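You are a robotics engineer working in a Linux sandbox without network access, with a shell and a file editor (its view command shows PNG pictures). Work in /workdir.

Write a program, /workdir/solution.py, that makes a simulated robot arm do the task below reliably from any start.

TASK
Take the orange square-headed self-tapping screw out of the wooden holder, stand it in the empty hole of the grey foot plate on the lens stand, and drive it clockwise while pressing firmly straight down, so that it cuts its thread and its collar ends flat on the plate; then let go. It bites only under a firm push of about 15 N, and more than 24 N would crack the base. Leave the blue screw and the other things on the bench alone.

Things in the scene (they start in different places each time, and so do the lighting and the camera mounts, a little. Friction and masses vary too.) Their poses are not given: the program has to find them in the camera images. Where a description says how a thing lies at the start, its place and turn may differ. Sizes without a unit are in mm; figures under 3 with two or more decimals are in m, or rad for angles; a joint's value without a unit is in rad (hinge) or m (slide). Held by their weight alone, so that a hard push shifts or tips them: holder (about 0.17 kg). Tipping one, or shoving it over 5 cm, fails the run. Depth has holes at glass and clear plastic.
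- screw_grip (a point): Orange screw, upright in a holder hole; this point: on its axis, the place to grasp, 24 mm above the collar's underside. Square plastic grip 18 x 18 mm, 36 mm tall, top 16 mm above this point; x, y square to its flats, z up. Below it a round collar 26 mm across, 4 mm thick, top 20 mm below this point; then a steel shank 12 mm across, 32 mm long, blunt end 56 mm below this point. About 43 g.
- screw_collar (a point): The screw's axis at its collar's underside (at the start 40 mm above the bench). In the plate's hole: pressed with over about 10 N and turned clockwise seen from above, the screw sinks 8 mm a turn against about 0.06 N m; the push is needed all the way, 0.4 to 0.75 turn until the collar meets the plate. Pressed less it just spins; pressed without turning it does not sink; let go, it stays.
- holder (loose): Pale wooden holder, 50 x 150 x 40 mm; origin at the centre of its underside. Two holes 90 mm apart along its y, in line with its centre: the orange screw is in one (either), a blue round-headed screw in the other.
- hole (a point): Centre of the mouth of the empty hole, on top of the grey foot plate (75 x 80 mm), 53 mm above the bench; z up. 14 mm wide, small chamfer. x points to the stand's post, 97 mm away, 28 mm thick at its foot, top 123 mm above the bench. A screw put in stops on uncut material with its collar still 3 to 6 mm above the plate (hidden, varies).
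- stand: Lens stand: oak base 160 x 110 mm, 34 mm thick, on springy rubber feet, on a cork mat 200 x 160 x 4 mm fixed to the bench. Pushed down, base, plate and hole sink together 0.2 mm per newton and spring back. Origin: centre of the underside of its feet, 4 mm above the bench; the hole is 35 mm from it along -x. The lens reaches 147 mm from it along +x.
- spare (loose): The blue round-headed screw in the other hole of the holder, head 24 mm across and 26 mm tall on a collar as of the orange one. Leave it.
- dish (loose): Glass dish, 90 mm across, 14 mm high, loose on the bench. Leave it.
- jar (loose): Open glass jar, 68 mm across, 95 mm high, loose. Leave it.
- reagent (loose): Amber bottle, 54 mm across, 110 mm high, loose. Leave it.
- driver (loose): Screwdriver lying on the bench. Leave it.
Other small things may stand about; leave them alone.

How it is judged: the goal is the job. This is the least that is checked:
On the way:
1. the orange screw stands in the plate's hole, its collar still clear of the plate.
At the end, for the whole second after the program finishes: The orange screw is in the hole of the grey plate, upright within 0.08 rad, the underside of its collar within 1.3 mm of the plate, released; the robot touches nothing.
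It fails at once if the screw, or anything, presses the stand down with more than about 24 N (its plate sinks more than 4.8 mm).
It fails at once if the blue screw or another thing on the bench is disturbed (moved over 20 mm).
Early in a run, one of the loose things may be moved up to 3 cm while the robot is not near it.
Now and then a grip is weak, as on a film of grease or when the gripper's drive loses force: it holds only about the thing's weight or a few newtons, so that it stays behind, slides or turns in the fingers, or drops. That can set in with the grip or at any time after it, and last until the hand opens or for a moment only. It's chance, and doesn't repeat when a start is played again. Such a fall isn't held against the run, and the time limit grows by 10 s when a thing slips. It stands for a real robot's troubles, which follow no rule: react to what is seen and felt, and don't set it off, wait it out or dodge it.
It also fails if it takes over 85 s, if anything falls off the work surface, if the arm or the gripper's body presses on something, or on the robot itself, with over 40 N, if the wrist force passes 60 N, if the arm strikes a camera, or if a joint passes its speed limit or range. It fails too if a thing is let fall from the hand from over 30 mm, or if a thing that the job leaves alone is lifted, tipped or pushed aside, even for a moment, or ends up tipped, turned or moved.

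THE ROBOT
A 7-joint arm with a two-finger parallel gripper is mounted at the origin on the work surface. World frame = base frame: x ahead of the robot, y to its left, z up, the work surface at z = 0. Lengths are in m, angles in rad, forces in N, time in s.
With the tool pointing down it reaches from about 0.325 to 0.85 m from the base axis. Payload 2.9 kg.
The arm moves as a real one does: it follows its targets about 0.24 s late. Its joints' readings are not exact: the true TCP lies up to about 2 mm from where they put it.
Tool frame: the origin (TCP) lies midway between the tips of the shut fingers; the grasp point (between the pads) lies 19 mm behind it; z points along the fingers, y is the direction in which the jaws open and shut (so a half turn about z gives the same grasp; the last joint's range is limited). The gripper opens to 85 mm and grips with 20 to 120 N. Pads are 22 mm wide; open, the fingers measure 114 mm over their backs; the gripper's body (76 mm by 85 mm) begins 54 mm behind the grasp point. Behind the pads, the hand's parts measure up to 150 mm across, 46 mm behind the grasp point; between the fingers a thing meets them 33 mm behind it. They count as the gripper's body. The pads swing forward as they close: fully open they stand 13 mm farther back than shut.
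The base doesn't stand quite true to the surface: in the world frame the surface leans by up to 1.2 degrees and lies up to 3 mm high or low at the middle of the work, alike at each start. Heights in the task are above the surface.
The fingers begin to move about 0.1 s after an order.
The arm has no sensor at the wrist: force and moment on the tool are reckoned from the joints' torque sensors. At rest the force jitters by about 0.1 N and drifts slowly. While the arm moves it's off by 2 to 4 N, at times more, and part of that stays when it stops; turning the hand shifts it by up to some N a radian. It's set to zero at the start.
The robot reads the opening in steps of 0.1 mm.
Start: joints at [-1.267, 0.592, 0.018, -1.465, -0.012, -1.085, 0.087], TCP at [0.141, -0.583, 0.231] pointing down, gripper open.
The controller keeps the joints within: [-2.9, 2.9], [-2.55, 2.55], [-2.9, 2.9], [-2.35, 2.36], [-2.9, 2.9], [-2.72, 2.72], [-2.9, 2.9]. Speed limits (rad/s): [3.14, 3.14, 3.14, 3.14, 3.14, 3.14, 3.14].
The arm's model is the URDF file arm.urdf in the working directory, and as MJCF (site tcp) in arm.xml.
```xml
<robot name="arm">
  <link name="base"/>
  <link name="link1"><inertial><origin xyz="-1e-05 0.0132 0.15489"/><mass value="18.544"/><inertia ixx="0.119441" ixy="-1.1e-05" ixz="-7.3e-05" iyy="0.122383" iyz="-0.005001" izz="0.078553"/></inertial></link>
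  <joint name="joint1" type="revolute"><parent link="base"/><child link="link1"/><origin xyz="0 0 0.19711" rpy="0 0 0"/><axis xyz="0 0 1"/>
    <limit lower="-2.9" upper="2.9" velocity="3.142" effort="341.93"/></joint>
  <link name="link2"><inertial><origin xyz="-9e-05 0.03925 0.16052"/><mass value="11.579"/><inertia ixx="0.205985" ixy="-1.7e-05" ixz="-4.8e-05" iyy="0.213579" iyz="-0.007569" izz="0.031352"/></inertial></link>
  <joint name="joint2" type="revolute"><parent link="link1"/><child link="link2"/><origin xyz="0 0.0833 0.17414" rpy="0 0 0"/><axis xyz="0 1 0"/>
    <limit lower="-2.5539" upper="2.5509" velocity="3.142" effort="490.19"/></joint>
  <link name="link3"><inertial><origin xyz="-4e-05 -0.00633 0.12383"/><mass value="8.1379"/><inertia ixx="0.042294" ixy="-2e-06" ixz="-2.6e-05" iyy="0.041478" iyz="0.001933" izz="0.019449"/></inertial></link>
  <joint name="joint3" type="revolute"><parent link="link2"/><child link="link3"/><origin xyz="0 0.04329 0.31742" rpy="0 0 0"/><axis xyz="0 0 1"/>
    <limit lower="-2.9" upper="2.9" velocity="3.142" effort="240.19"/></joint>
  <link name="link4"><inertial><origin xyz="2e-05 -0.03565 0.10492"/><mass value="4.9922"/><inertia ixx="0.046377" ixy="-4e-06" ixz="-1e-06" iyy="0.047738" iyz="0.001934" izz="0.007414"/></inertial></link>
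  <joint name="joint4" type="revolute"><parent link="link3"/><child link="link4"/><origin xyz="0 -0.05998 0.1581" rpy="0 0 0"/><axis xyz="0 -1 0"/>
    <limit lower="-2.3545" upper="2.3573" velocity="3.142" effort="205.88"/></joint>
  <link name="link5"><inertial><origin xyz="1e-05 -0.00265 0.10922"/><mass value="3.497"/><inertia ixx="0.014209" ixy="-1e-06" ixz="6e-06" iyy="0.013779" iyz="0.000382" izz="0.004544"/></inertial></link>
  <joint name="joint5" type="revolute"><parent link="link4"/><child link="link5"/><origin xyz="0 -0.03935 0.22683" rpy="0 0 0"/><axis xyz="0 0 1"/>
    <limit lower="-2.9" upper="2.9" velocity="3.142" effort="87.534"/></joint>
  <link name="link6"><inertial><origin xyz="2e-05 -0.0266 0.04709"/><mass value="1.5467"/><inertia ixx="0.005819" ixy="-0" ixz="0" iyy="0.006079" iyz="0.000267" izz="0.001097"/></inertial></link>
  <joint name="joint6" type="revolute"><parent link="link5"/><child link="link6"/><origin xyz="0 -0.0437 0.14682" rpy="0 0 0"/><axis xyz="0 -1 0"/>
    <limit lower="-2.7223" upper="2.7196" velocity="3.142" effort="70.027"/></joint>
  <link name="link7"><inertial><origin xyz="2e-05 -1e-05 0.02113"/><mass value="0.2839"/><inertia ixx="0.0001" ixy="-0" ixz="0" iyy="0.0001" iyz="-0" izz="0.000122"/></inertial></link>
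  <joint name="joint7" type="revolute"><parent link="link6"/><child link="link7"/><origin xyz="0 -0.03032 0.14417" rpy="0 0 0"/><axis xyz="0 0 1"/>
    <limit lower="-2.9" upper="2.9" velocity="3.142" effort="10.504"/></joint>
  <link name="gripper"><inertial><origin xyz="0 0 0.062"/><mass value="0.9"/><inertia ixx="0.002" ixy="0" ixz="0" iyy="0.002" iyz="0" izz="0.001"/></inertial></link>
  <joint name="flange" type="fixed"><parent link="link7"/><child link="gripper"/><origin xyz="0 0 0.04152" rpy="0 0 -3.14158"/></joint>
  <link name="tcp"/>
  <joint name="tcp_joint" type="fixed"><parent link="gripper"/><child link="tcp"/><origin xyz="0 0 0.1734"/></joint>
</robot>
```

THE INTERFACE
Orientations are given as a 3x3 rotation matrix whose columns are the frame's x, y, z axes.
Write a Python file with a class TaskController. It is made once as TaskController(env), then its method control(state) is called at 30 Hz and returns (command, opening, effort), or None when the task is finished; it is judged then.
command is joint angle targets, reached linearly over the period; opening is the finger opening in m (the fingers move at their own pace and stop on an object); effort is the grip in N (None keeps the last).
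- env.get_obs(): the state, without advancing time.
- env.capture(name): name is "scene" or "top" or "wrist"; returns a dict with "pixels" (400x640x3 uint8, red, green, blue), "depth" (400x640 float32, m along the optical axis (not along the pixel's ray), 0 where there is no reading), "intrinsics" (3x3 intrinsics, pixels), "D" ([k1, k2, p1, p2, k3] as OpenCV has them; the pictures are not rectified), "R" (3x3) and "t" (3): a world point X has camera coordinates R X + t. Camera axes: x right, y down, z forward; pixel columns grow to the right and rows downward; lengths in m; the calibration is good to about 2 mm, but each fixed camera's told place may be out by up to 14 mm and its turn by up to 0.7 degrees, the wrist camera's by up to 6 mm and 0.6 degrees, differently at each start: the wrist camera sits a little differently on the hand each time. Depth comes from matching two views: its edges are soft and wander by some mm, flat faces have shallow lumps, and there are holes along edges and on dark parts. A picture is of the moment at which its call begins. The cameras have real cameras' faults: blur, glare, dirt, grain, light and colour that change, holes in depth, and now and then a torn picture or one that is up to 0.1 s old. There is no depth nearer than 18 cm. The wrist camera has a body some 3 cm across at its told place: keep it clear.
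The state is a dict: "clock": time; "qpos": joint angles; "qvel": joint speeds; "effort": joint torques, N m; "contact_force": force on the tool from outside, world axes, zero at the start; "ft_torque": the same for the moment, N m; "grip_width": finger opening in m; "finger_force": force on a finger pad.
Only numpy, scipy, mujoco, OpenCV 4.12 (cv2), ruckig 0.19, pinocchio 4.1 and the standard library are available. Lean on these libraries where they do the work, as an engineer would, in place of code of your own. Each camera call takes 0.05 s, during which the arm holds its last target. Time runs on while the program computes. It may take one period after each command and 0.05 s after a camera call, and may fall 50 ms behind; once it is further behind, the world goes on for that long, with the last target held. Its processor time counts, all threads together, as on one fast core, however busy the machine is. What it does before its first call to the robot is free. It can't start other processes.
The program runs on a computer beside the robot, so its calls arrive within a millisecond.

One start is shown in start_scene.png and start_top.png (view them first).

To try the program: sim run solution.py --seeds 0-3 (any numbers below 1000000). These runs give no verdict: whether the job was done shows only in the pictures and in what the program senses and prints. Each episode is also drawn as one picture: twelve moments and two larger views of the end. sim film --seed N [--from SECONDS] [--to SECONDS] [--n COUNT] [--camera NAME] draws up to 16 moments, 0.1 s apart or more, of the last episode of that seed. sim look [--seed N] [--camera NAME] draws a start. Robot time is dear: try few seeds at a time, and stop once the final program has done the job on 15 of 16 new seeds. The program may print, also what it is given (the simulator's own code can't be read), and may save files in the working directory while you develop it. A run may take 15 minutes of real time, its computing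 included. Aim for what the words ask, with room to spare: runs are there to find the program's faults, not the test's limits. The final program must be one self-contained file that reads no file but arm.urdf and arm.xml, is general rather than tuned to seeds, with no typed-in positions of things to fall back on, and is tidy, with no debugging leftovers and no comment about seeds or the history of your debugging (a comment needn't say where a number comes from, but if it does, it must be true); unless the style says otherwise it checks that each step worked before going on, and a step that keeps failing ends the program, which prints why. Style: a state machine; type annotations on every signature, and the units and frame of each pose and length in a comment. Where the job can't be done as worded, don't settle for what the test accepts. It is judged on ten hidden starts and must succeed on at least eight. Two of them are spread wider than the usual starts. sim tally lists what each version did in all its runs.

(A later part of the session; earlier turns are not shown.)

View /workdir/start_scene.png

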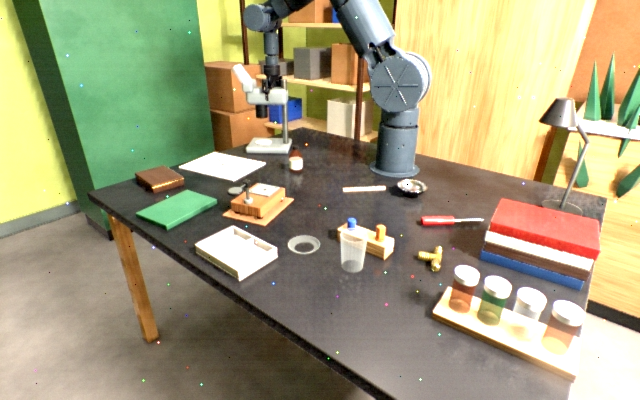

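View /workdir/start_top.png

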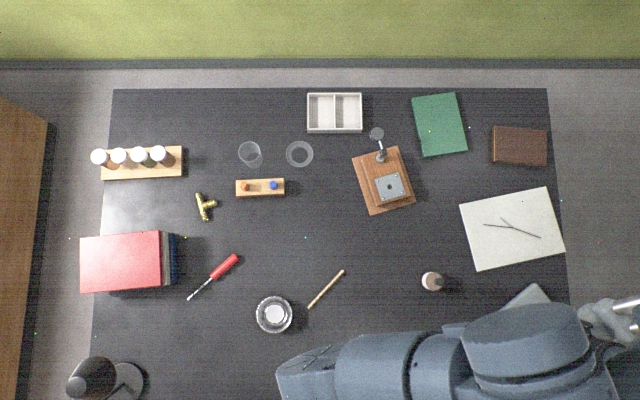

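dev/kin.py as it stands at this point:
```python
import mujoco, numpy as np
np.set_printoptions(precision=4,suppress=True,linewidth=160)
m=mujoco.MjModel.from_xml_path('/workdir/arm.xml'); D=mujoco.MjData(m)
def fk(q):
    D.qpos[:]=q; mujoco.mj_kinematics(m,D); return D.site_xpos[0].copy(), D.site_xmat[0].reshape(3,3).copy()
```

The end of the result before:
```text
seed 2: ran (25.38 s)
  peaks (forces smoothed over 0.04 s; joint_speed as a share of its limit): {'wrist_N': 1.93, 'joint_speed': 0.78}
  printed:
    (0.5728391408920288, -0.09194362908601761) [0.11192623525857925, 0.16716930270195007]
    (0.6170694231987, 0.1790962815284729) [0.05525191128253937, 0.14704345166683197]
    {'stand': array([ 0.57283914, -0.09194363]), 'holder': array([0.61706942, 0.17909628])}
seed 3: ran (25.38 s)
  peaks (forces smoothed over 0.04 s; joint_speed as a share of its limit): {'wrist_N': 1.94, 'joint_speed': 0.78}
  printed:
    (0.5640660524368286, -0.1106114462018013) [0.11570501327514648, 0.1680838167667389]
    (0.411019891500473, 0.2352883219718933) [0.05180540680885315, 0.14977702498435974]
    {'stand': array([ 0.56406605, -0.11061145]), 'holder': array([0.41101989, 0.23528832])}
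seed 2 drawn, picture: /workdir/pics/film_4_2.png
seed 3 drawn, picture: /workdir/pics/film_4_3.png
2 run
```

```bash
cd /workdir/dev; cat > a1.py <<'E'
from kin import *
import pickle,cv2
import matplotlib; matplotlib.use('Agg'); import matplotlib.pyplot as plt
E
python3 a1.py; cat > a1.py <<'E'
from kin import *
import pickle,cv2
log,pics=pickle.load(open('../data/p1_0.pkl','rb'))
w=[c for c in pics if c['name']=='wrist']
sel=[w[i] for i in (0,1,3,5,11,12,14,16)]
im=[c['pixels'][...,::-1] for c in sel]
cv2.imwrite('/tmp/a.png',np.vstack([np.hstack(im[i:i+2]) for i in range(0,8,2)]))
for c in w:
    p,R=fk(c['st']['qpos']);print(c['tag'],R.T@(-c['R'].T@c['t']-p), (R.T@c['R'].T)[:,2], c['st']['contact_force'],c['st']['ft_torque'])
for l in log[::8]:
    print('%.2f'%l['clock'],(fk(l['qpos'])[0]-fk(l['cmd'])[0])*1e3,'%.3f %.3f'%(l['qpos'][6],l['cmd'][6]),l['contact_force'],l['ft_torque'],l['grip_width'])
E
python3 a1.py
```

View /tmp/a.png

```text
stand_hi [ 0.0735 -0.0141 -0.1431] [-0.2915  0.0011  0.9566] [ 0.7446 -0.5079  1.8829] [-0.1018  0.0624  0.0623]
stand [ 0.0735 -0.0141 -0.1431] [-0.2915  0.0011  0.9566] [-0.6233  0.4343  1.1342] [-0.1044 -0.0077 -0.066 ]
stand [ 0.0735 -0.0141 -0.1431] [-0.2915  0.0011  0.9566] [-0.6188  0.5295  1.4641] [-0.1214 -0.0105 -0.0609]
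stand [ 0.0735 -0.0141 -0.1431] [-0.2915  0.0011  0.9566] [-1.1055 -1.6683 -0.0746] [ 0.0794 -0.0505  0.1184]
stand [ 0.0735 -0.0141 -0.1431] [-0.2915  0.0011  0.9566] [-1.1261 -1.7088 -0.0831] [ 0.0641 -0.0503  0.1297]
stand [ 0.0735 -0.0141 -0.1431] [-0.2915  0.0011  0.9566] [ 0.7337 -1.0842 -1.3378] [ 0.0977 -0.0566  0.0967]
stand [ 0.0735 -0.0141 -0.1431] [-0.2915  0.0011  0.9566] [ 0.6607 -1.2164 -1.2136] [ 0.0933 -0.0563  0.1188]
stand [ 0.0735 -0.0141 -0.1431] [-0.2915  0.0011  0.9566] [-0.5615 -0.1294  0.1495] [-0.0107 -0.0497 -0.0439]
stand [ 0.0735 -0.0141 -0.1431] [-0.2915  0.0011  0.9566] [-0.5455 -0.0338  0.0236] [ 0.0088 -0.0332 -0.0221]
stand [ 0.0735 -0.0141 -0.1431] [-0.2915  0.0011  0.9566] [-1.7105  0.3193 -0.1494] [-0.0006 -0.0706  0.1283]
stand [ 0.0735 -0.0141 -0.1431] [-0.2915  0.0011  0.9566] [-1.6735  0.26   -0.1719] [-0.019  -0.0597  0.1082]
holder_hi [ 0.0735 -0.0141 -0.1431] [-0.2915  0.0011  0.9566] [-0.6589  2.0009  1.0144] [-0.1508 -0.0496 -0.0206]
holder [ 0.0735 -0.0141 -0.1431] [-0.2915  0.0011  0.9566] [-0.6605  1.0294 -1.4864] [ 0.0611  0.0005 -0.0305]
holder [ 0.0735 -0.0141 -0.1431] [-0.2915  0.0011  0.9566] [-0.6564  0.9499 -1.5811] [ 0.0932 -0.0158 -0.0242]
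holder [ 0.0735 -0.0141 -0.1431] [-0.2915  0.0011  0.9566] [ 0.7774 -1.6384 -0.0441] [0.0726 0.0343 0.1302]
holder [ 0.0735 -0.0141 -0.1431] [-0.2915  0.0011  0.9566] [ 0.6157 -1.6661  0.0108] [0.0714 0.0343 0.1263]
shut [ 0.0735 -0.0141 -0.1431] [-0.2915  0.0011  0.9566] [ 0.5235 -1.5468  0.252 ] [0.0636 0.0384 0.141 ]
0.00 [0. 0. 0.] 0.087 0.087 [0. 0. 0.] [ 0.0012  0.006  -0.0033] 0.085347
0.37 [-0.0227 -0.0079  0.0491] 0.087 0.087 [-0.1135 -0.5485 -0.2569] [ 0.0293 -0.0203  0.0362] 0.08502
0.63 [ -0.744    2.3717 -17.5887] 0.087 0.087 [ 0.292  -0.1341 -0.1885] [ 0.0067 -0.0028  0.016 ] 0.08502
0.90 [ -1.4543   3.9513 -61.6786] 0.087 0.086 [-0.6658 -0.9697 -1.351 ] [ 0.0116 -0.1187  0.0378] 0.08502
1.17 [  0.3365  -3.9203 -58.5137] 0.087 0.085 [-0.3567 -1.8872  0.8173] [0.0436 0.0156 0.1285] 0.08502
1.43 [ -0.9187  -2.7005 -13.8869] 0.087 0.085 [ 1.4866 -1.0984 -0.4534] [ 0.0705 -0.026   0.1103] 0.08502
1.70 [-24.887   -7.3712   2.0404] 0.085 0.082 [-0.8058 -1.9593 -0.4945] [0.0678 0.0124 0.1221] 0.08502
1.97 [-77.1522 -32.0847  18.4315] 0.081 0.071 [-0.8455  0.0219  1.1908] [-0.0115  0.0987  0.0081] 0.08502
2.23 [-116.1595  -80.6081   29.8937] 0.070 0.053 [-2.2293  0.0657 -0.119 ] [-0.0985 -0.0204 -0.0843] 0.08502
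2.50 [-103.8575 -128.7126   34.3063] 0.053 0.032 [ 0.2517 -1.617  -1.4969] [ 0.0421 -0.113   0.0486] 0.08502
2.77 [ -55.489  -133.3071   30.1406] 0.033 0.014 [ 1.248   0.7872 -0.9102] [ 0.0063 -0.0704  0.0166] 0.08502
3.03 [-16.1605 -88.0263  19.799 ] 0.015 0.003 [ 0.9735 -0.4977 -0.4985] [ 0.1578 -0.0608  0.044 ] 0.08502
3.30 [ -1.9324 -29.2799   8.6759] 0.004 0.000 [0.7019 0.3614 0.707 ] [0.0353 0.0115 0.0402] 0.08502
3.57 [-0.0609 -3.823   1.9322] 0.001 0.000 [ 0.728  -0.2302  0.704 ] [-0.0061  0.0423  0.0697] 0.08502
3.83 [-0.1557 -0.6674  0.3495] 0.000 0.000 [ 0.4327 -0.503   1.6116] [-0.0882  0.0497  0.0409] 0.08502
4.15 [-0.3404  0.2836  2.0446] 0.000 0.000 [ 0.8505 -0.7885  1.9084] [-0.1183  0.0613  0.0795] 0.08502
4.42 [-0.8921  0.0232 32.3548] 0.000 0.000 [2.1221 0.0382 2.8469] [-0.1983  0.1237  0.1661] 0.08502
4.68 [ 1.6254 -0.4275 49.606 ] 0.000 0.000 [ 0.1336 -0.5903  1.6056] [-0.0971  0.0276  0.0211] 0.08502
4.95 [ 2.0426 -0.3069 24.8779] 0.000 0.000 [ 0.4828  0.2732 -0.1015] [-0.0353  0.012   0.0349] 0.08502
5.22 [ 0.3765 -0.1185  3.9118] 0.000 0.000 [-0.1535  0.1997  0.1083] [-0.0485  0.0176 -0.0081] 0.08502
5.48 [ 0.5259 -0.1034  1.2645] 0.000 0.000 [-0.6248  0.7841  0.8819] [-0.0827 -0.0079 -0.0466] 0.08502
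5.75 [ 0.1356 -0.0664  0.2717] 0.000 0.000 [-0.6233  0.4343  1.1342] [-0.1044 -0.0077 -0.066 ] 0.08502
6.12 [ 0.0161 -0.0487  0.046 ] 0.000 0.058 [-0.7146  0.7038  1.4025] [-0.1516 -0.0116 -0.0622] 0.08502
6.38 [-0.006  -0.0497  0.0195] 0.085 0.360 [ 0.4398 -0.3424  0.2693] [-0.0207  0.0175  0.0583] 0.08502
6.65 [-0.0035 -0.0498  0.0213] 0.393 0.921 [-0.4435  0.9462  0.3307] [-0.0824  0.0024 -0.0693] 0.08502
6.92 [-0.004  -0.05    0.0186] 0.936 1.596 [ 0.2048 -0.0319  0.0111] [ 0.0155 -0.0076  0.0174] 0.08502
7.18 [-0.005  -0.0476  0.0189] 1.582 2.182 [-1.661  -0.5945  1.6409] [0.058  0.0565 0.0617] 0.08502
7.45 [-0.0007 -0.0523  0.022 ] 2.143 2.520 [-0.7089 -0.6655 -0.5619] [-0.0037 -0.066   0.0547] 0.08502
7.72 [-0.0006 -0.0517  0.0193] 2.476 2.600 [-0.8108 -2.06   -1.3381] [-0.0021 -0.0872  0.1164] 0.08502
7.98 [-0.0047 -0.0532  0.02  ] 2.581 2.600 [-1.2071 -2.0478 -0.3296] [ 0.0872 -0.07    0.1513] 0.08502
8.25 [-0.0092 -0.0507  0.0172] 2.598 2.600 [-1.3668 -1.5296  0.0074] [ 0.0687 -0.0565  0.14  ] 0.08502
8.57 [ 0.0006 -0.0486  0.0215] 2.600 2.600 [-1.1261 -1.7088 -0.0831] [ 0.0641 -0.0503  0.1297] 0.08502
8.88 [-0.0032 -0.0507  0.0186] 2.594 2.482 [-0.9272 -1.5343 -0.2811] [ 0.0446 -0.0379  0.0934] 0.08502
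9.15 [ 0.0009 -0.0476  0.023 ] 2.443 2.046 [-0.9264 -2.5559 -0.4092] [ 0.0774 -0.0603  0.1583] 0.08502
9.42 [-0.002  -0.049   0.0203] 2.022 1.454 [-1.198  -1.8177  0.3662] [ 0.0914 -0.016   0.1658] 0.08502
9.68 [-0.006  -0.0486  0.0173] 1.474 1.018 [ 0.5748 -0.6645  0.5992] [0.0378 0.0703 0.0532] 0.08502
9.95 [-0.0009 -0.0485  0.0204] 1.068 0.900 [-0.1676 -0.6024 -1.3133] [ 0.0608 -0.0932  0.0423] 0.08502
10.22 [-0.004  -0.0486  0.0199] 0.927 0.900 [ 0.6807 -0.9969 -1.0393] [ 0.0868 -0.0417  0.0921] 0.08502
10.48 [ 0.0005 -0.0553  0.0231] 0.904 0.900 [ 0.5454 -1.223  -1.4458] [ 0.1078 -0.0689  0.1092] 0.08502
10.80 [-0.0053 -0.0521  0.0202] 0.900 0.900 [ 0.6607 -1.2164 -1.2136] [ 0.0933 -0.0563  0.1188] 0.08502
11.12 [-0.0007 -0.0512  0.0207] 0.891 0.775 [ 0.6439 -1.0971 -0.8359] [ 0.078  -0.0413  0.1018] 0.08502
11.38 [-0.0037 -0.0468  0.0188] 0.731 0.314 [-0.3331 -1.49    0.1943] [0.0369 0.0026 0.0555] 0.08502
11.65 [-0.0023 -0.0512  0.019 ] 0.286 -0.314 [ 0.4109 -0.1969 -0.473 ] [0.0405 0.0002 0.0319] 0.08502
11.92 [-0.0061 -0.0522  0.0181] -0.295 -0.775 [ 0.2739 -0.0508  1.2132] [-0.0683  0.0048  0.0349] 0.08502
12.18 [-0.0049 -0.0521  0.0183] -0.724 -0.900 [-0.1229  1.7681 -0.3003] [-0.053  -0.0073  0.061 ] 0.08502
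12.45 [-0.0027 -0.0516  0.0207] -0.873 -0.900 [-0.1881  0.5559  0.2021] [-0.0315 -0.0227  0.0328] 0.08502
12.72 [-0.0033 -0.049   0.018 ] -0.897 -0.900 [-0.4943  0.0038  0.1665] [ 0.0029 -0.0225 -0.0426] 0.08502
13.03 [-0.0033 -0.049   0.0193] -0.900 -0.900 [-0.5455 -0.0338  0.0236] [ 0.0088 -0.0332 -0.0221] 0.08502
13.35 [-0.0028 -0.0529  0.0193] -0.909 -1.018 [-0.5584 -0.211   0.0309] [ 0.0014 -0.0308 -0.0344] 0.08502
13.62 [-0.0011 -0.0498  0.0223] -1.059 -1.454 [-0.4119  1.0188 -0.3341] [-0.0182  0.0259  0.0474] 0.08502
13.88 [-0.0011 -0.0496  0.0203] -1.480 -2.046 [-0.8023  0.6596  0.1171] [-0.0208 -0.0405  0.0129] 0.08502
14.15 [-0.0023 -0.0481  0.021 ] -2.029 -2.482 [-0.4488  0.3138  0.6407] [ 0.0018 -0.0819  0.0354] 0.08502
14.42 [-0.0046 -0.0491  0.0188] -2.434 -2.600 [-1.2841  0.1166  0.3633] [ 0.0253 -0.0882  0.0772] 0.08502
14.68 [-0.0049 -0.0482  0.0207] -2.575 -2.600 [-1.1031  0.0795  0.203 ] [ 0.0194 -0.0636  0.0634] 0.08502
14.95 [-0.003  -0.0501  0.0206] -2.597 -2.600 [-1.3629  0.1441 -0.2656] [-0.0248 -0.0385  0.0745] 0.08502
15.27 [-0.005  -0.0506 -0.0179] -2.600 -2.600 [-1.6735  0.26   -0.1719] [-0.019  -0.0597  0.1082] 0.08502
15.58 [ -0.5799   0.0228 -14.9655] -2.600 -2.600 [-1.6385  0.3752 -0.0597] [-0.0082 -0.0534  0.1127] 0.08502
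15.85 [ -5.4456   0.1417 -36.9755] -2.600 -2.600 [-3.0936  1.3475 -1.0021] [-0.0817 -0.0862  0.2312] 0.08502
16.12 [ 0.9371 -0.8843 -9.7195] -2.600 -2.600 [-2.7934 -0.0044  0.9358] [ 0.0358 -0.1239  0.1597] 0.08502
16.38 [-3.4507 -6.3102 -1.8004] -2.599 -2.531 [-1.4222 -0.7139 -0.5455] [ 0.0182 -0.0167  0.0385] 0.08502
16.65 [-13.3232 -25.7358   1.3627] -2.505 -2.231 [-2.0654 -1.3093 -0.7202] [-0.0115 -0.0138  0.0462] 0.08502
16.92 [-19.6483 -50.103    6.3698] -2.202 -1.699 [-2.532  -2.3334  1.4068] [ 0.0907 -0.1654 -0.0077] 0.08502
17.18 [-17.9524 -66.3024   6.1112] -1.685 -1.058 [-3.118  -0.5279 -1.1123] [-0.0081 -0.0287  0.01  ] 0.08502
17.45 [ -9.2946 -64.353    6.1494] -1.070 -0.483 [-0.6733  1.5081 -2.2095] [0.0056 0.089  0.0666] 0.08502
17.72 [ -2.0202 -43.563    5.8714] -0.517 -0.119 [-1.3071  0.728  -0.3944] [ 0.0275 -0.0522 -0.0632] 0.08502
17.98 [  0.427  -15.714    5.4682] -0.161 -0.003 [-0.6096  1.8959  0.1436] [-0.0271 -0.0215  0.012 ] 0.08502
18.25 [ 0.7352 -1.0355  5.3632] -0.028 0.000 [0.0724 1.801  1.9564] [-0.1763 -0.0199  0.0394] 0.08502
18.52 [-0.0784  0.4785  0.9602] -0.004 0.000 [-0.7367  2.234   1.1148] [-0.1724 -0.0568 -0.0134] 0.08502
18.83 [-0.1957  0.9137  0.5657] -0.000 0.000 [-0.6122  2.1243  1.1271] [-0.1684 -0.0452 -0.0102] 0.08502
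19.10 [-1.1106  0.7089 15.931 ] -0.000 0.000 [-1.213   2.5058  1.0554] [-0.1631 -0.0705 -0.0365] 0.08502
19.37 [ 1.7733  2.0526 30.9216] -0.000 0.000 [0.2174 1.3529 0.5055] [-0.0489 -0.0287  0.0251] 0.08502
19.63 [-0.1128  1.537  16.3402] 0.000 0.000 [-2.1501  1.3552  0.3158] [-0.0837 -0.1092 -0.1426] 0.08502
19.90 [-0.2481  1.0088  2.4385] -0.000 0.000 [-0.5709  1.1202 -0.7828] [-0.0109 -0.0124 -0.0139] 0.08502
20.17 [0.2773 0.1556 0.9581] -0.000 0.000 [-0.8657  1.1351 -1.2499] [ 0.0577 -0.0126 -0.0353] 0.08502
20.43 [ 0.0876 -0.1035  0.2205] 0.000 0.000 [-0.7149  0.9606 -1.4134] [ 0.0551 -0.0142 -0.0328] 0.08502
20.80 [ 0.012  -0.0752  0.0524] 0.002 0.056 [-0.5962  0.7757 -1.4993] [ 0.0942 -0.0085 -0.0239] 0.08502
21.07 [ 0.0006 -0.0796  0.0355] 0.090 0.387 [-0.5154  2.9627 -1.3932] [-0.0041 -0.0031 -0.0069] 0.08502
21.33 [-0.0057 -0.0585  0.0314] 0.418 0.924 [-0.3845  1.375  -0.4265] [ 0.0062 -0.0195 -0.0356] 0.08502
21.60 [-0.003  -0.0782  0.0349] 0.919 1.387 [ 0.19   -0.2484  0.2111] [0.     0.0285 0.0273] 0.08502
21.87 [-0.0042 -0.0662  0.0304] 1.347 1.565 [ 0.8668 -2.1621 -0.699 ] [ 0.1199 -0.0285  0.1683] 0.08502
22.13 [-0.0019 -0.0675  0.0336] 1.531 1.570 [ 1.3143 -1.6082  0.025 ] [0.0671 0.0581 0.1492] 0.08502
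22.40 [-0.0056 -0.0718  0.031 ] 1.565 1.570 [ 1.0527 -1.2528  0.11  ] [0.0566 0.0527 0.1152] 0.08502
22.67 [-0.0011 -0.0718  0.0367] 1.570 1.570 [ 0.733  -1.552  -0.1314] [0.0818 0.014  0.138 ] 0.08502
23.03 [-0.0042 -0.0708  0.0328] 1.570 1.570 [ 0.7982 -1.5945 -0.0142] [0.0662 0.0371 0.1378] 0.072812
23.30 [-0.004  -0.0673  0.0298] 1.570 1.570 [ 0.7152 -1.5798  0.1639] [0.0531 0.0329 0.136 ] 0.033027
23.57 [-0.0011 -0.0655  0.034 ] 1.570 1.570 [ 0.6022 -1.7684  0.2116] [0.0611 0.041  0.1458] 0.017985
23.83 [-0.0041 -0.0685  0.0291] 1.570 1.570 [ 0.5816 -1.6527  0.227 ] [0.0568 0.0378 0.1412] 0.017985
Traceback (most recent call last):
  File "/workdir/dev/a1.py", line 3, in <module>
    import matplotlib; matplotlib.use('Agg'); import matplotlib.pyplot as plt
    ^^^^^^^^^^^^^^^^^
ModuleNotFoundError: No module named 'matplotlib'
```

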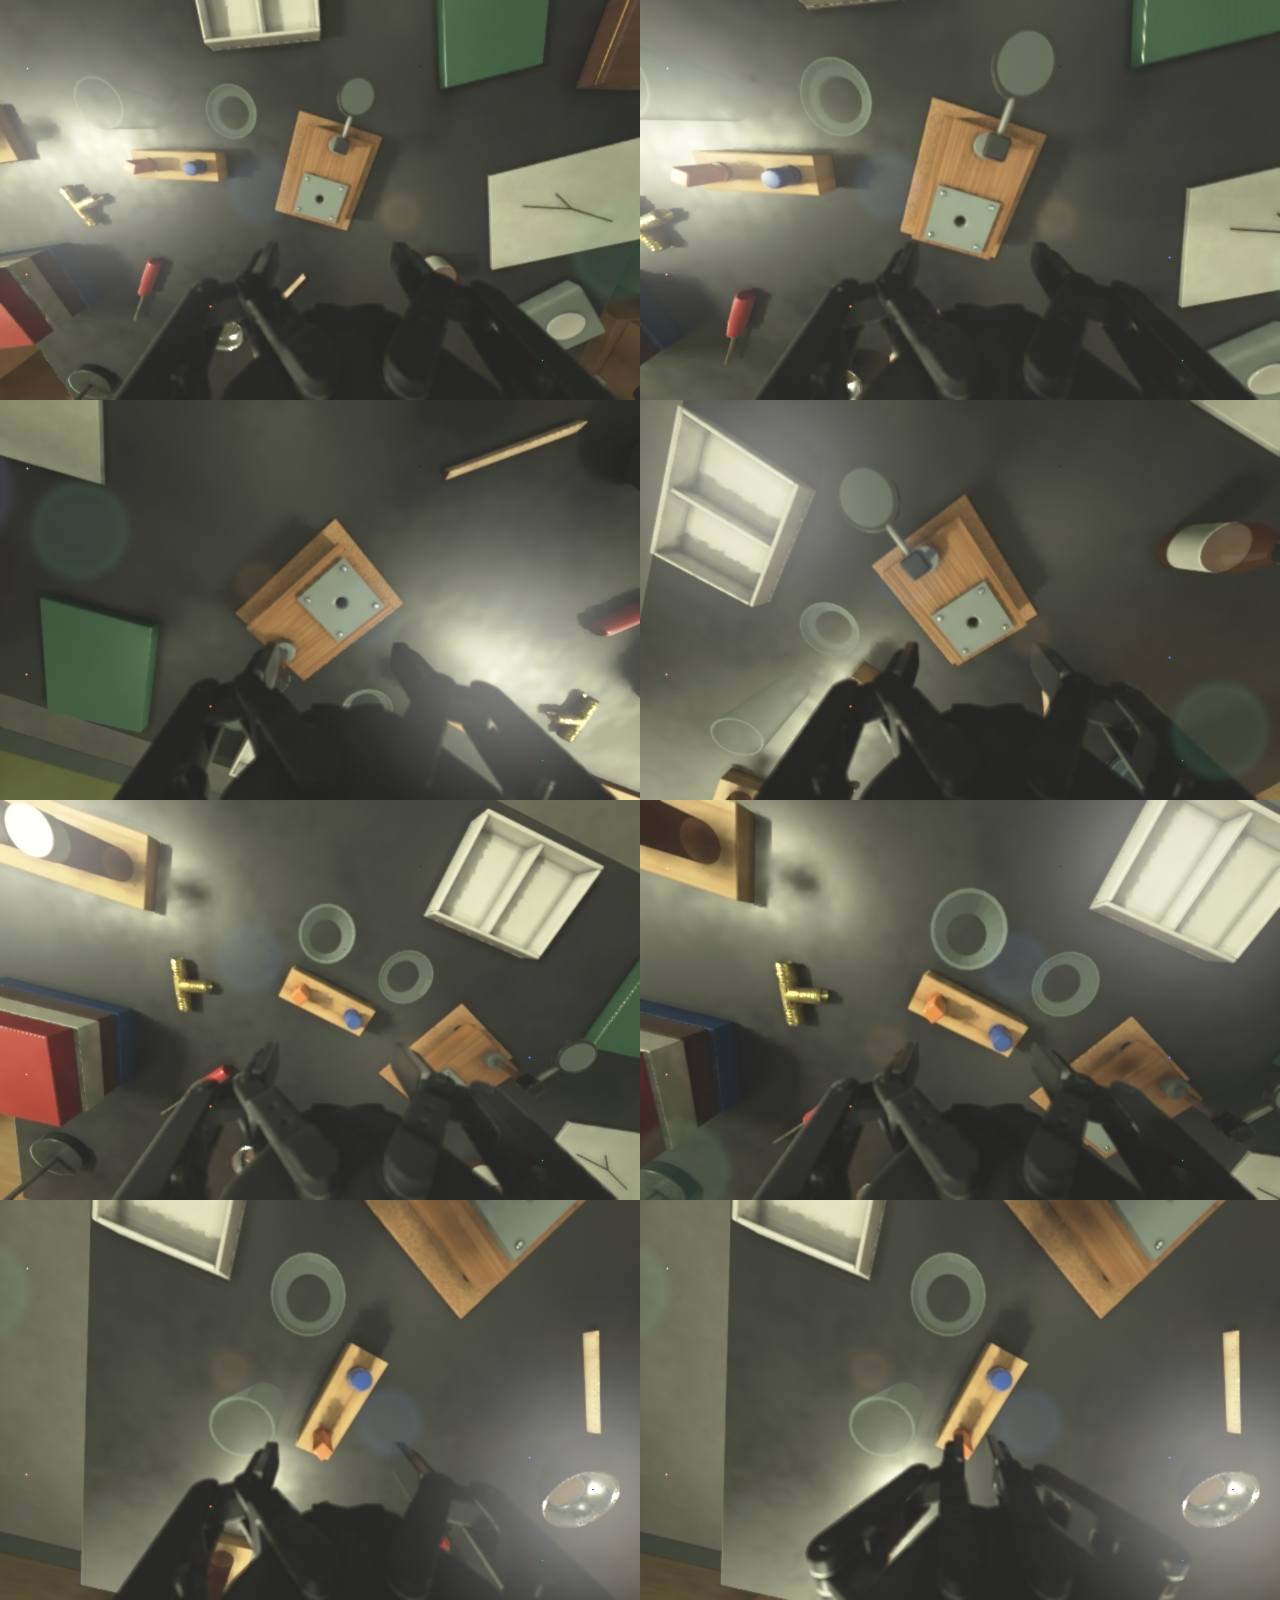

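```bash
cd /workdir/dev; cat > a2.py <<'E'
from kin import *
import pickle,cv2
ims=[]
for k in (0,1):
  log,pics=pickle.load(open(f'../data/p1_{k}.pkl','rb'))
  for l in log[150:460:6] if k==0 else []:
    D.qpos[:]=l['qpos'];D.qvel[:]=0;mujoco.mj_forward(m,D)
    print('%.2f %.2f %.2f'%(l['clock'],l['qpos'][6],l['qvel'][6]),l['effort']-D.qfrc_bias,l['contact_force'],l['ft_torque'][2].round(3))
  w=[c for c in pics if c['name']=='wrist']
  row=[]
  for i in (1,3,12,14):
    c=w[i];row.append(np.vstack([cv2.resize(c['pixels'][130:280,245:395,::-1],None,fx=3,fy=3,interpolation=cv2.INTER_CUBIC)]))
  ims.append(np.hstack(row))
  row=[]
  for i in (1,3,12,14):
    c=w[i];v,u=np.mgrid[:400,:640];K=c['intrinsics']
    X=(np.dstack([(u-K[0,2])/K[0,0],(v-K[1,2])/K[1,1],np.ones((400,640))])*c['depth'][...,None]-c['t'])@c['R']
    z=cv2.applyColorMap(np.clip((X[...,2]+.01)/.11*255,0,255).astype('u1'),cv2.COLORMAP_TURBO); z[c['depth']==0]=0
    row.append(cv2.resize(z[130:280,245:395],None,fx=3,fy=3,interpolation=0))
  ims.append(np.hstack(row))
cv2.imwrite('/tmp/a.png',np.vstack(ims))
E
python3 a2.py
```

View /tmp/a.png

```text
5.15 -0.00 -0.00 [ 23.2608  28.8209  11.0142 -14.7041  -5.7502   6.5138  -0.7571] [ 0.3265  0.2728 -0.4204] 0.036
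5.35 0.00 -0.00 [ 23.3529  42.0379  11.5116 -16.0982  -5.6892   6.857   -0.8652] [-0.4316  0.4899  0.781 ] -0.033
5.55 0.00 -0.00 [ 23.2144  43.3724  11.7042 -16.1391  -5.7008   6.9594  -0.8676] [-0.7091  0.544   0.9159] -0.048
5.75 0.00 0.00 [ 23.1712  43.1594  12.01   -16.2931  -5.6161   6.9574  -0.8815] [-0.6233  0.4343  1.1342] -0.066
6.05 0.00 0.00 [ 22.9981  43.7392  12.3281 -16.38    -5.5148   6.9904  -0.6407] [-0.8053  0.6929  1.4698] -0.075
6.25 0.02 0.30 [ 22.8081  43.6513  12.3471 -16.743   -5.3729   6.8207   1.0173] [0.3881 0.3534 1.1989] 0.036
6.45 0.14 0.91 [ 23.1334  43.1949  12.6374 -16.1524  -5.5332   6.934    1.105 ] [-0.5024  0.1526  0.5284] -0.049
6.65 0.39 1.64 [ 22.6449  43.3407  12.1895 -16.2221  -5.6078   6.9614   1.3007] [-0.4435  0.9462  0.3307] -0.069
6.85 0.78 2.22 [ 22.9804  43.2727  12.3463 -16.8452  -5.3255   6.7034   1.5196] [ 1.2769 -0.0659  0.6674] 0.061
7.05 1.26 2.45 [ 23.641   43.325   13.0367 -16.3146  -5.3057   6.9484   1.5167] [-0.358  -0.9093  0.6517] 0.075
7.25 1.74 2.27 [ 23.7538  43.3391  13.3015 -15.5467  -5.3143   7.2404   1.4789] [-2.3565 -1.0847  0.7663] 0.147
7.45 2.14 1.73 [ 23.4136  42.7295  12.7687 -15.88    -5.3986   6.94     1.2398] [-0.7089 -0.6655 -0.5619] 0.055
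7.65 2.42 1.00 [ 24.0476  42.7251  13.4247 -15.4988  -5.2474   7.0839   1.1244] [-1.8755 -1.8478 -0.4414] 0.188
7.85 2.55 0.36 [ 23.7253  42.5699  13.1031 -15.5065  -5.3473   7.0169   0.9978] [-1.6294 -1.1514 -0.8889] 0.14
8.05 2.59 0.09 [ 23.921   42.9012  13.4458 -15.9362  -5.2162   6.9677   0.8915] [-0.9054 -1.6493 -0.2542] 0.103
8.25 2.60 0.02 [ 23.8179  43.126   13.7068 -15.8735  -5.1785   7.0322   0.9751] [-1.3668 -1.5296  0.0074] 0.14
8.45 2.60 0.00 [ 23.7487  43.1409  13.9879 -15.9357  -5.1142   6.9958   0.9104] [-1.1191 -1.6408 -0.1204] 0.127
8.75 2.60 -0.00 [ 23.6307  43.2349  14.3619 -15.9594  -5.0178   6.9774   0.8597] [-1.2295 -1.7207 -0.1318] 0.142
8.95 2.58 -0.33 [ 23.356   42.9099  14.314  -16.035   -5.02     6.8699  -0.8889] [-0.6412 -1.3618 -0.949 ] 0.079
9.15 2.44 -1.07 [ 23.8603  43.1982  14.8302 -15.9954  -4.9123   6.9645  -1.0537] [-0.9264 -2.5559 -0.4092] 0.158
9.35 2.15 -1.82 [ 23.2126  43.869   14.362  -16.5055  -5.0175   6.9505  -1.2757] [-0.2497 -1.1096  1.1129] 0.069
9.55 1.75 -2.11 [ 23.7345  43.7249  14.8321 -16.0357  -4.8519   7.0957  -1.1683] [-1.3238 -2.0882  0.6694] 0.179
9.75 1.35 -1.77 [ 22.8643  43.8193  14.0185 -16.6272  -5.0594   6.9028  -1.1092] [ 0.1551 -0.6145  0.9574] 0.039
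9.95 1.07 -1.00 [ 22.9099  42.7675  13.8496 -16.1352  -5.1854   6.7701  -0.8794] [-0.1676 -0.6024 -1.3133] 0.042
10.15 0.94 -0.31 [ 23.1165  42.702   13.9108 -16.312   -5.1108   6.7042  -0.7165] [ 0.3778 -1.1231 -1.3706] 0.089
10.35 0.91 -0.07 [ 22.8994  42.7808  14.0444 -16.4507  -5.0294   6.6419  -0.7563] [ 0.5982 -0.9684 -1.3697] 0.082
10.55 0.90 -0.02 [ 23.001   42.8509  14.4223 -16.3987  -4.9376   6.6538  -0.7144] [ 0.4999 -1.198  -1.3286] 0.099
10.80 0.90 -0.00 [ 22.817   42.9505  14.6616 -16.5304  -4.8738   6.6737  -0.704 ] [ 0.6607 -1.2164 -1.2136] 0.119
11.05 0.90 -0.06 [ 22.75    43.0093  14.973  -16.5745  -4.81     6.6114  -0.7612] [ 0.764  -1.298  -1.3321] 0.112
11.25 0.84 -0.57 [ 22.5919  43.6679  15.2082 -16.5445  -4.7875   6.8493  -1.0392] [-0.1227 -0.7912 -0.1431] 0.056
11.45 0.65 -1.43 [ 22.8244  43.8325  15.5836 -16.233   -4.7788   7.0336  -1.304 ] [-0.9666 -1.0432  0.4052] 0.001
11.65 0.29 -2.09 [ 22.1747  43.43    14.7902 -16.6201  -4.8939   6.7534  -1.3852] [ 0.4109 -0.1969 -0.473 ] 0.032
11.85 -0.15 -2.18 [ 21.5986  43.8192  14.3442 -16.9221  -4.9016   6.7118  -1.2718] [1.0136 0.6207 0.4612] 0.075
12.05 -0.54 -1.63 [ 21.8378  43.586   14.5159 -16.7531  -4.8846   6.7556  -1.0296] [ 0.7792  0.3049 -0.1747] 0.075
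12.25 -0.78 -0.77 [ 21.5561  43.3645  14.4078 -16.1214  -5.1015   6.9544  -0.8373] [-0.3672  1.0871 -0.5464] 0.006
12.45 -0.87 -0.21 [ 21.8197  43.8192  14.7583 -16.4864  -4.9602   6.8368  -0.8031] [-0.1881  0.5559  0.2021] 0.033
12.65 -0.89 -0.05 [ 22.0711  43.7675  15.2602 -16.3207  -4.8895   6.9375  -0.8333] [-0.5614  0.0558 -0.0327] -0.016
12.85 -0.90 -0.01 [ 22.0929  43.9705  15.6184 -16.4006  -4.8148   6.9262  -0.8648] [-0.7377 -0.0279  0.2416] -0.041
13.15 -0.90 -0.00 [ 21.9789  44.0124  15.9915 -16.3999  -4.7257   6.9198  -0.8802] [-0.5881 -0.0235  0.1267] -0.036
13.35 -0.91 -0.16 [ 21.9011  44.0463  16.2394 -16.4808  -4.6583   6.9044  -0.9601] [-0.5584 -0.211   0.0309] -0.034
13.55 -1.00 -0.80 [ 21.7588  44.3528  16.3897 -16.0215  -4.7645   7.0779  -1.2563] [-1.9979  0.4071  0.4496] -0.087
13.75 -1.24 -1.60 [ 21.181   43.2914  15.5582 -16.0008  -4.8381   6.9852  -1.3108] [-0.5028  0.9231 -1.2385] 0.039
13.95 -1.62 -2.08 [ 21.3711  43.8381  15.918  -15.9911  -4.7279   7.0303  -1.3415] [-1.3332  0.7547 -0.2542] 0.025
14.15 -2.03 -1.95 [ 21.5398  44.3529  16.0441 -16.5934  -4.6649   6.8572  -1.189 ] [-0.4488  0.3138  0.6407] 0.035
14.35 -2.36 -1.28 [ 21.7859  43.8599  16.3589 -15.7617  -4.6739   7.1695  -0.9271] [-2.1309 -0.0264 -0.1949] 0.092
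14.55 -2.53 -0.49 [ 21.8302  44.1056  16.3875 -16.009   -4.6153   7.0713  -0.7633] [-1.8346 -0.116   0.0131] 0.103
14.75 -2.59 -0.12 [ 21.5566  43.8401  16.2557 -16.1154  -4.6212   6.9917  -0.7565] [-0.8975  0.09   -0.2689] 0.066
14.95 -2.60 -0.03 [ 21.5461  43.937   16.5635 -16.0296  -4.553    7.0525  -0.7165] [-1.3629  0.1441 -0.2656] 0.075
15.15 -2.60 -0.01 [ 21.3338  44.0575  16.7408 -15.9666  -4.548    7.0594  -0.7002] [-1.7449  0.3533 -0.0584] 0.116
15.45 -2.60 -0.00 [ 21.166   42.6901  17.048  -15.7223  -4.4277   6.9     -0.7142] [-1.6012  0.2914 -0.0392] 0.115
15.65 -2.60 0.00 [ 21.0088 -26.6262  17.2758   0.7918  -4.0355  -4.9093  -0.7056] [-1.6628  0.4209 -0.1071] 0.125
15.85 -2.60 -0.00 [ 20.5164 -75.9287  16.8604  22.7773  -2.447   -6.9142  -0.5807] [-3.0936  1.3475 -1.0021] 0.231
```

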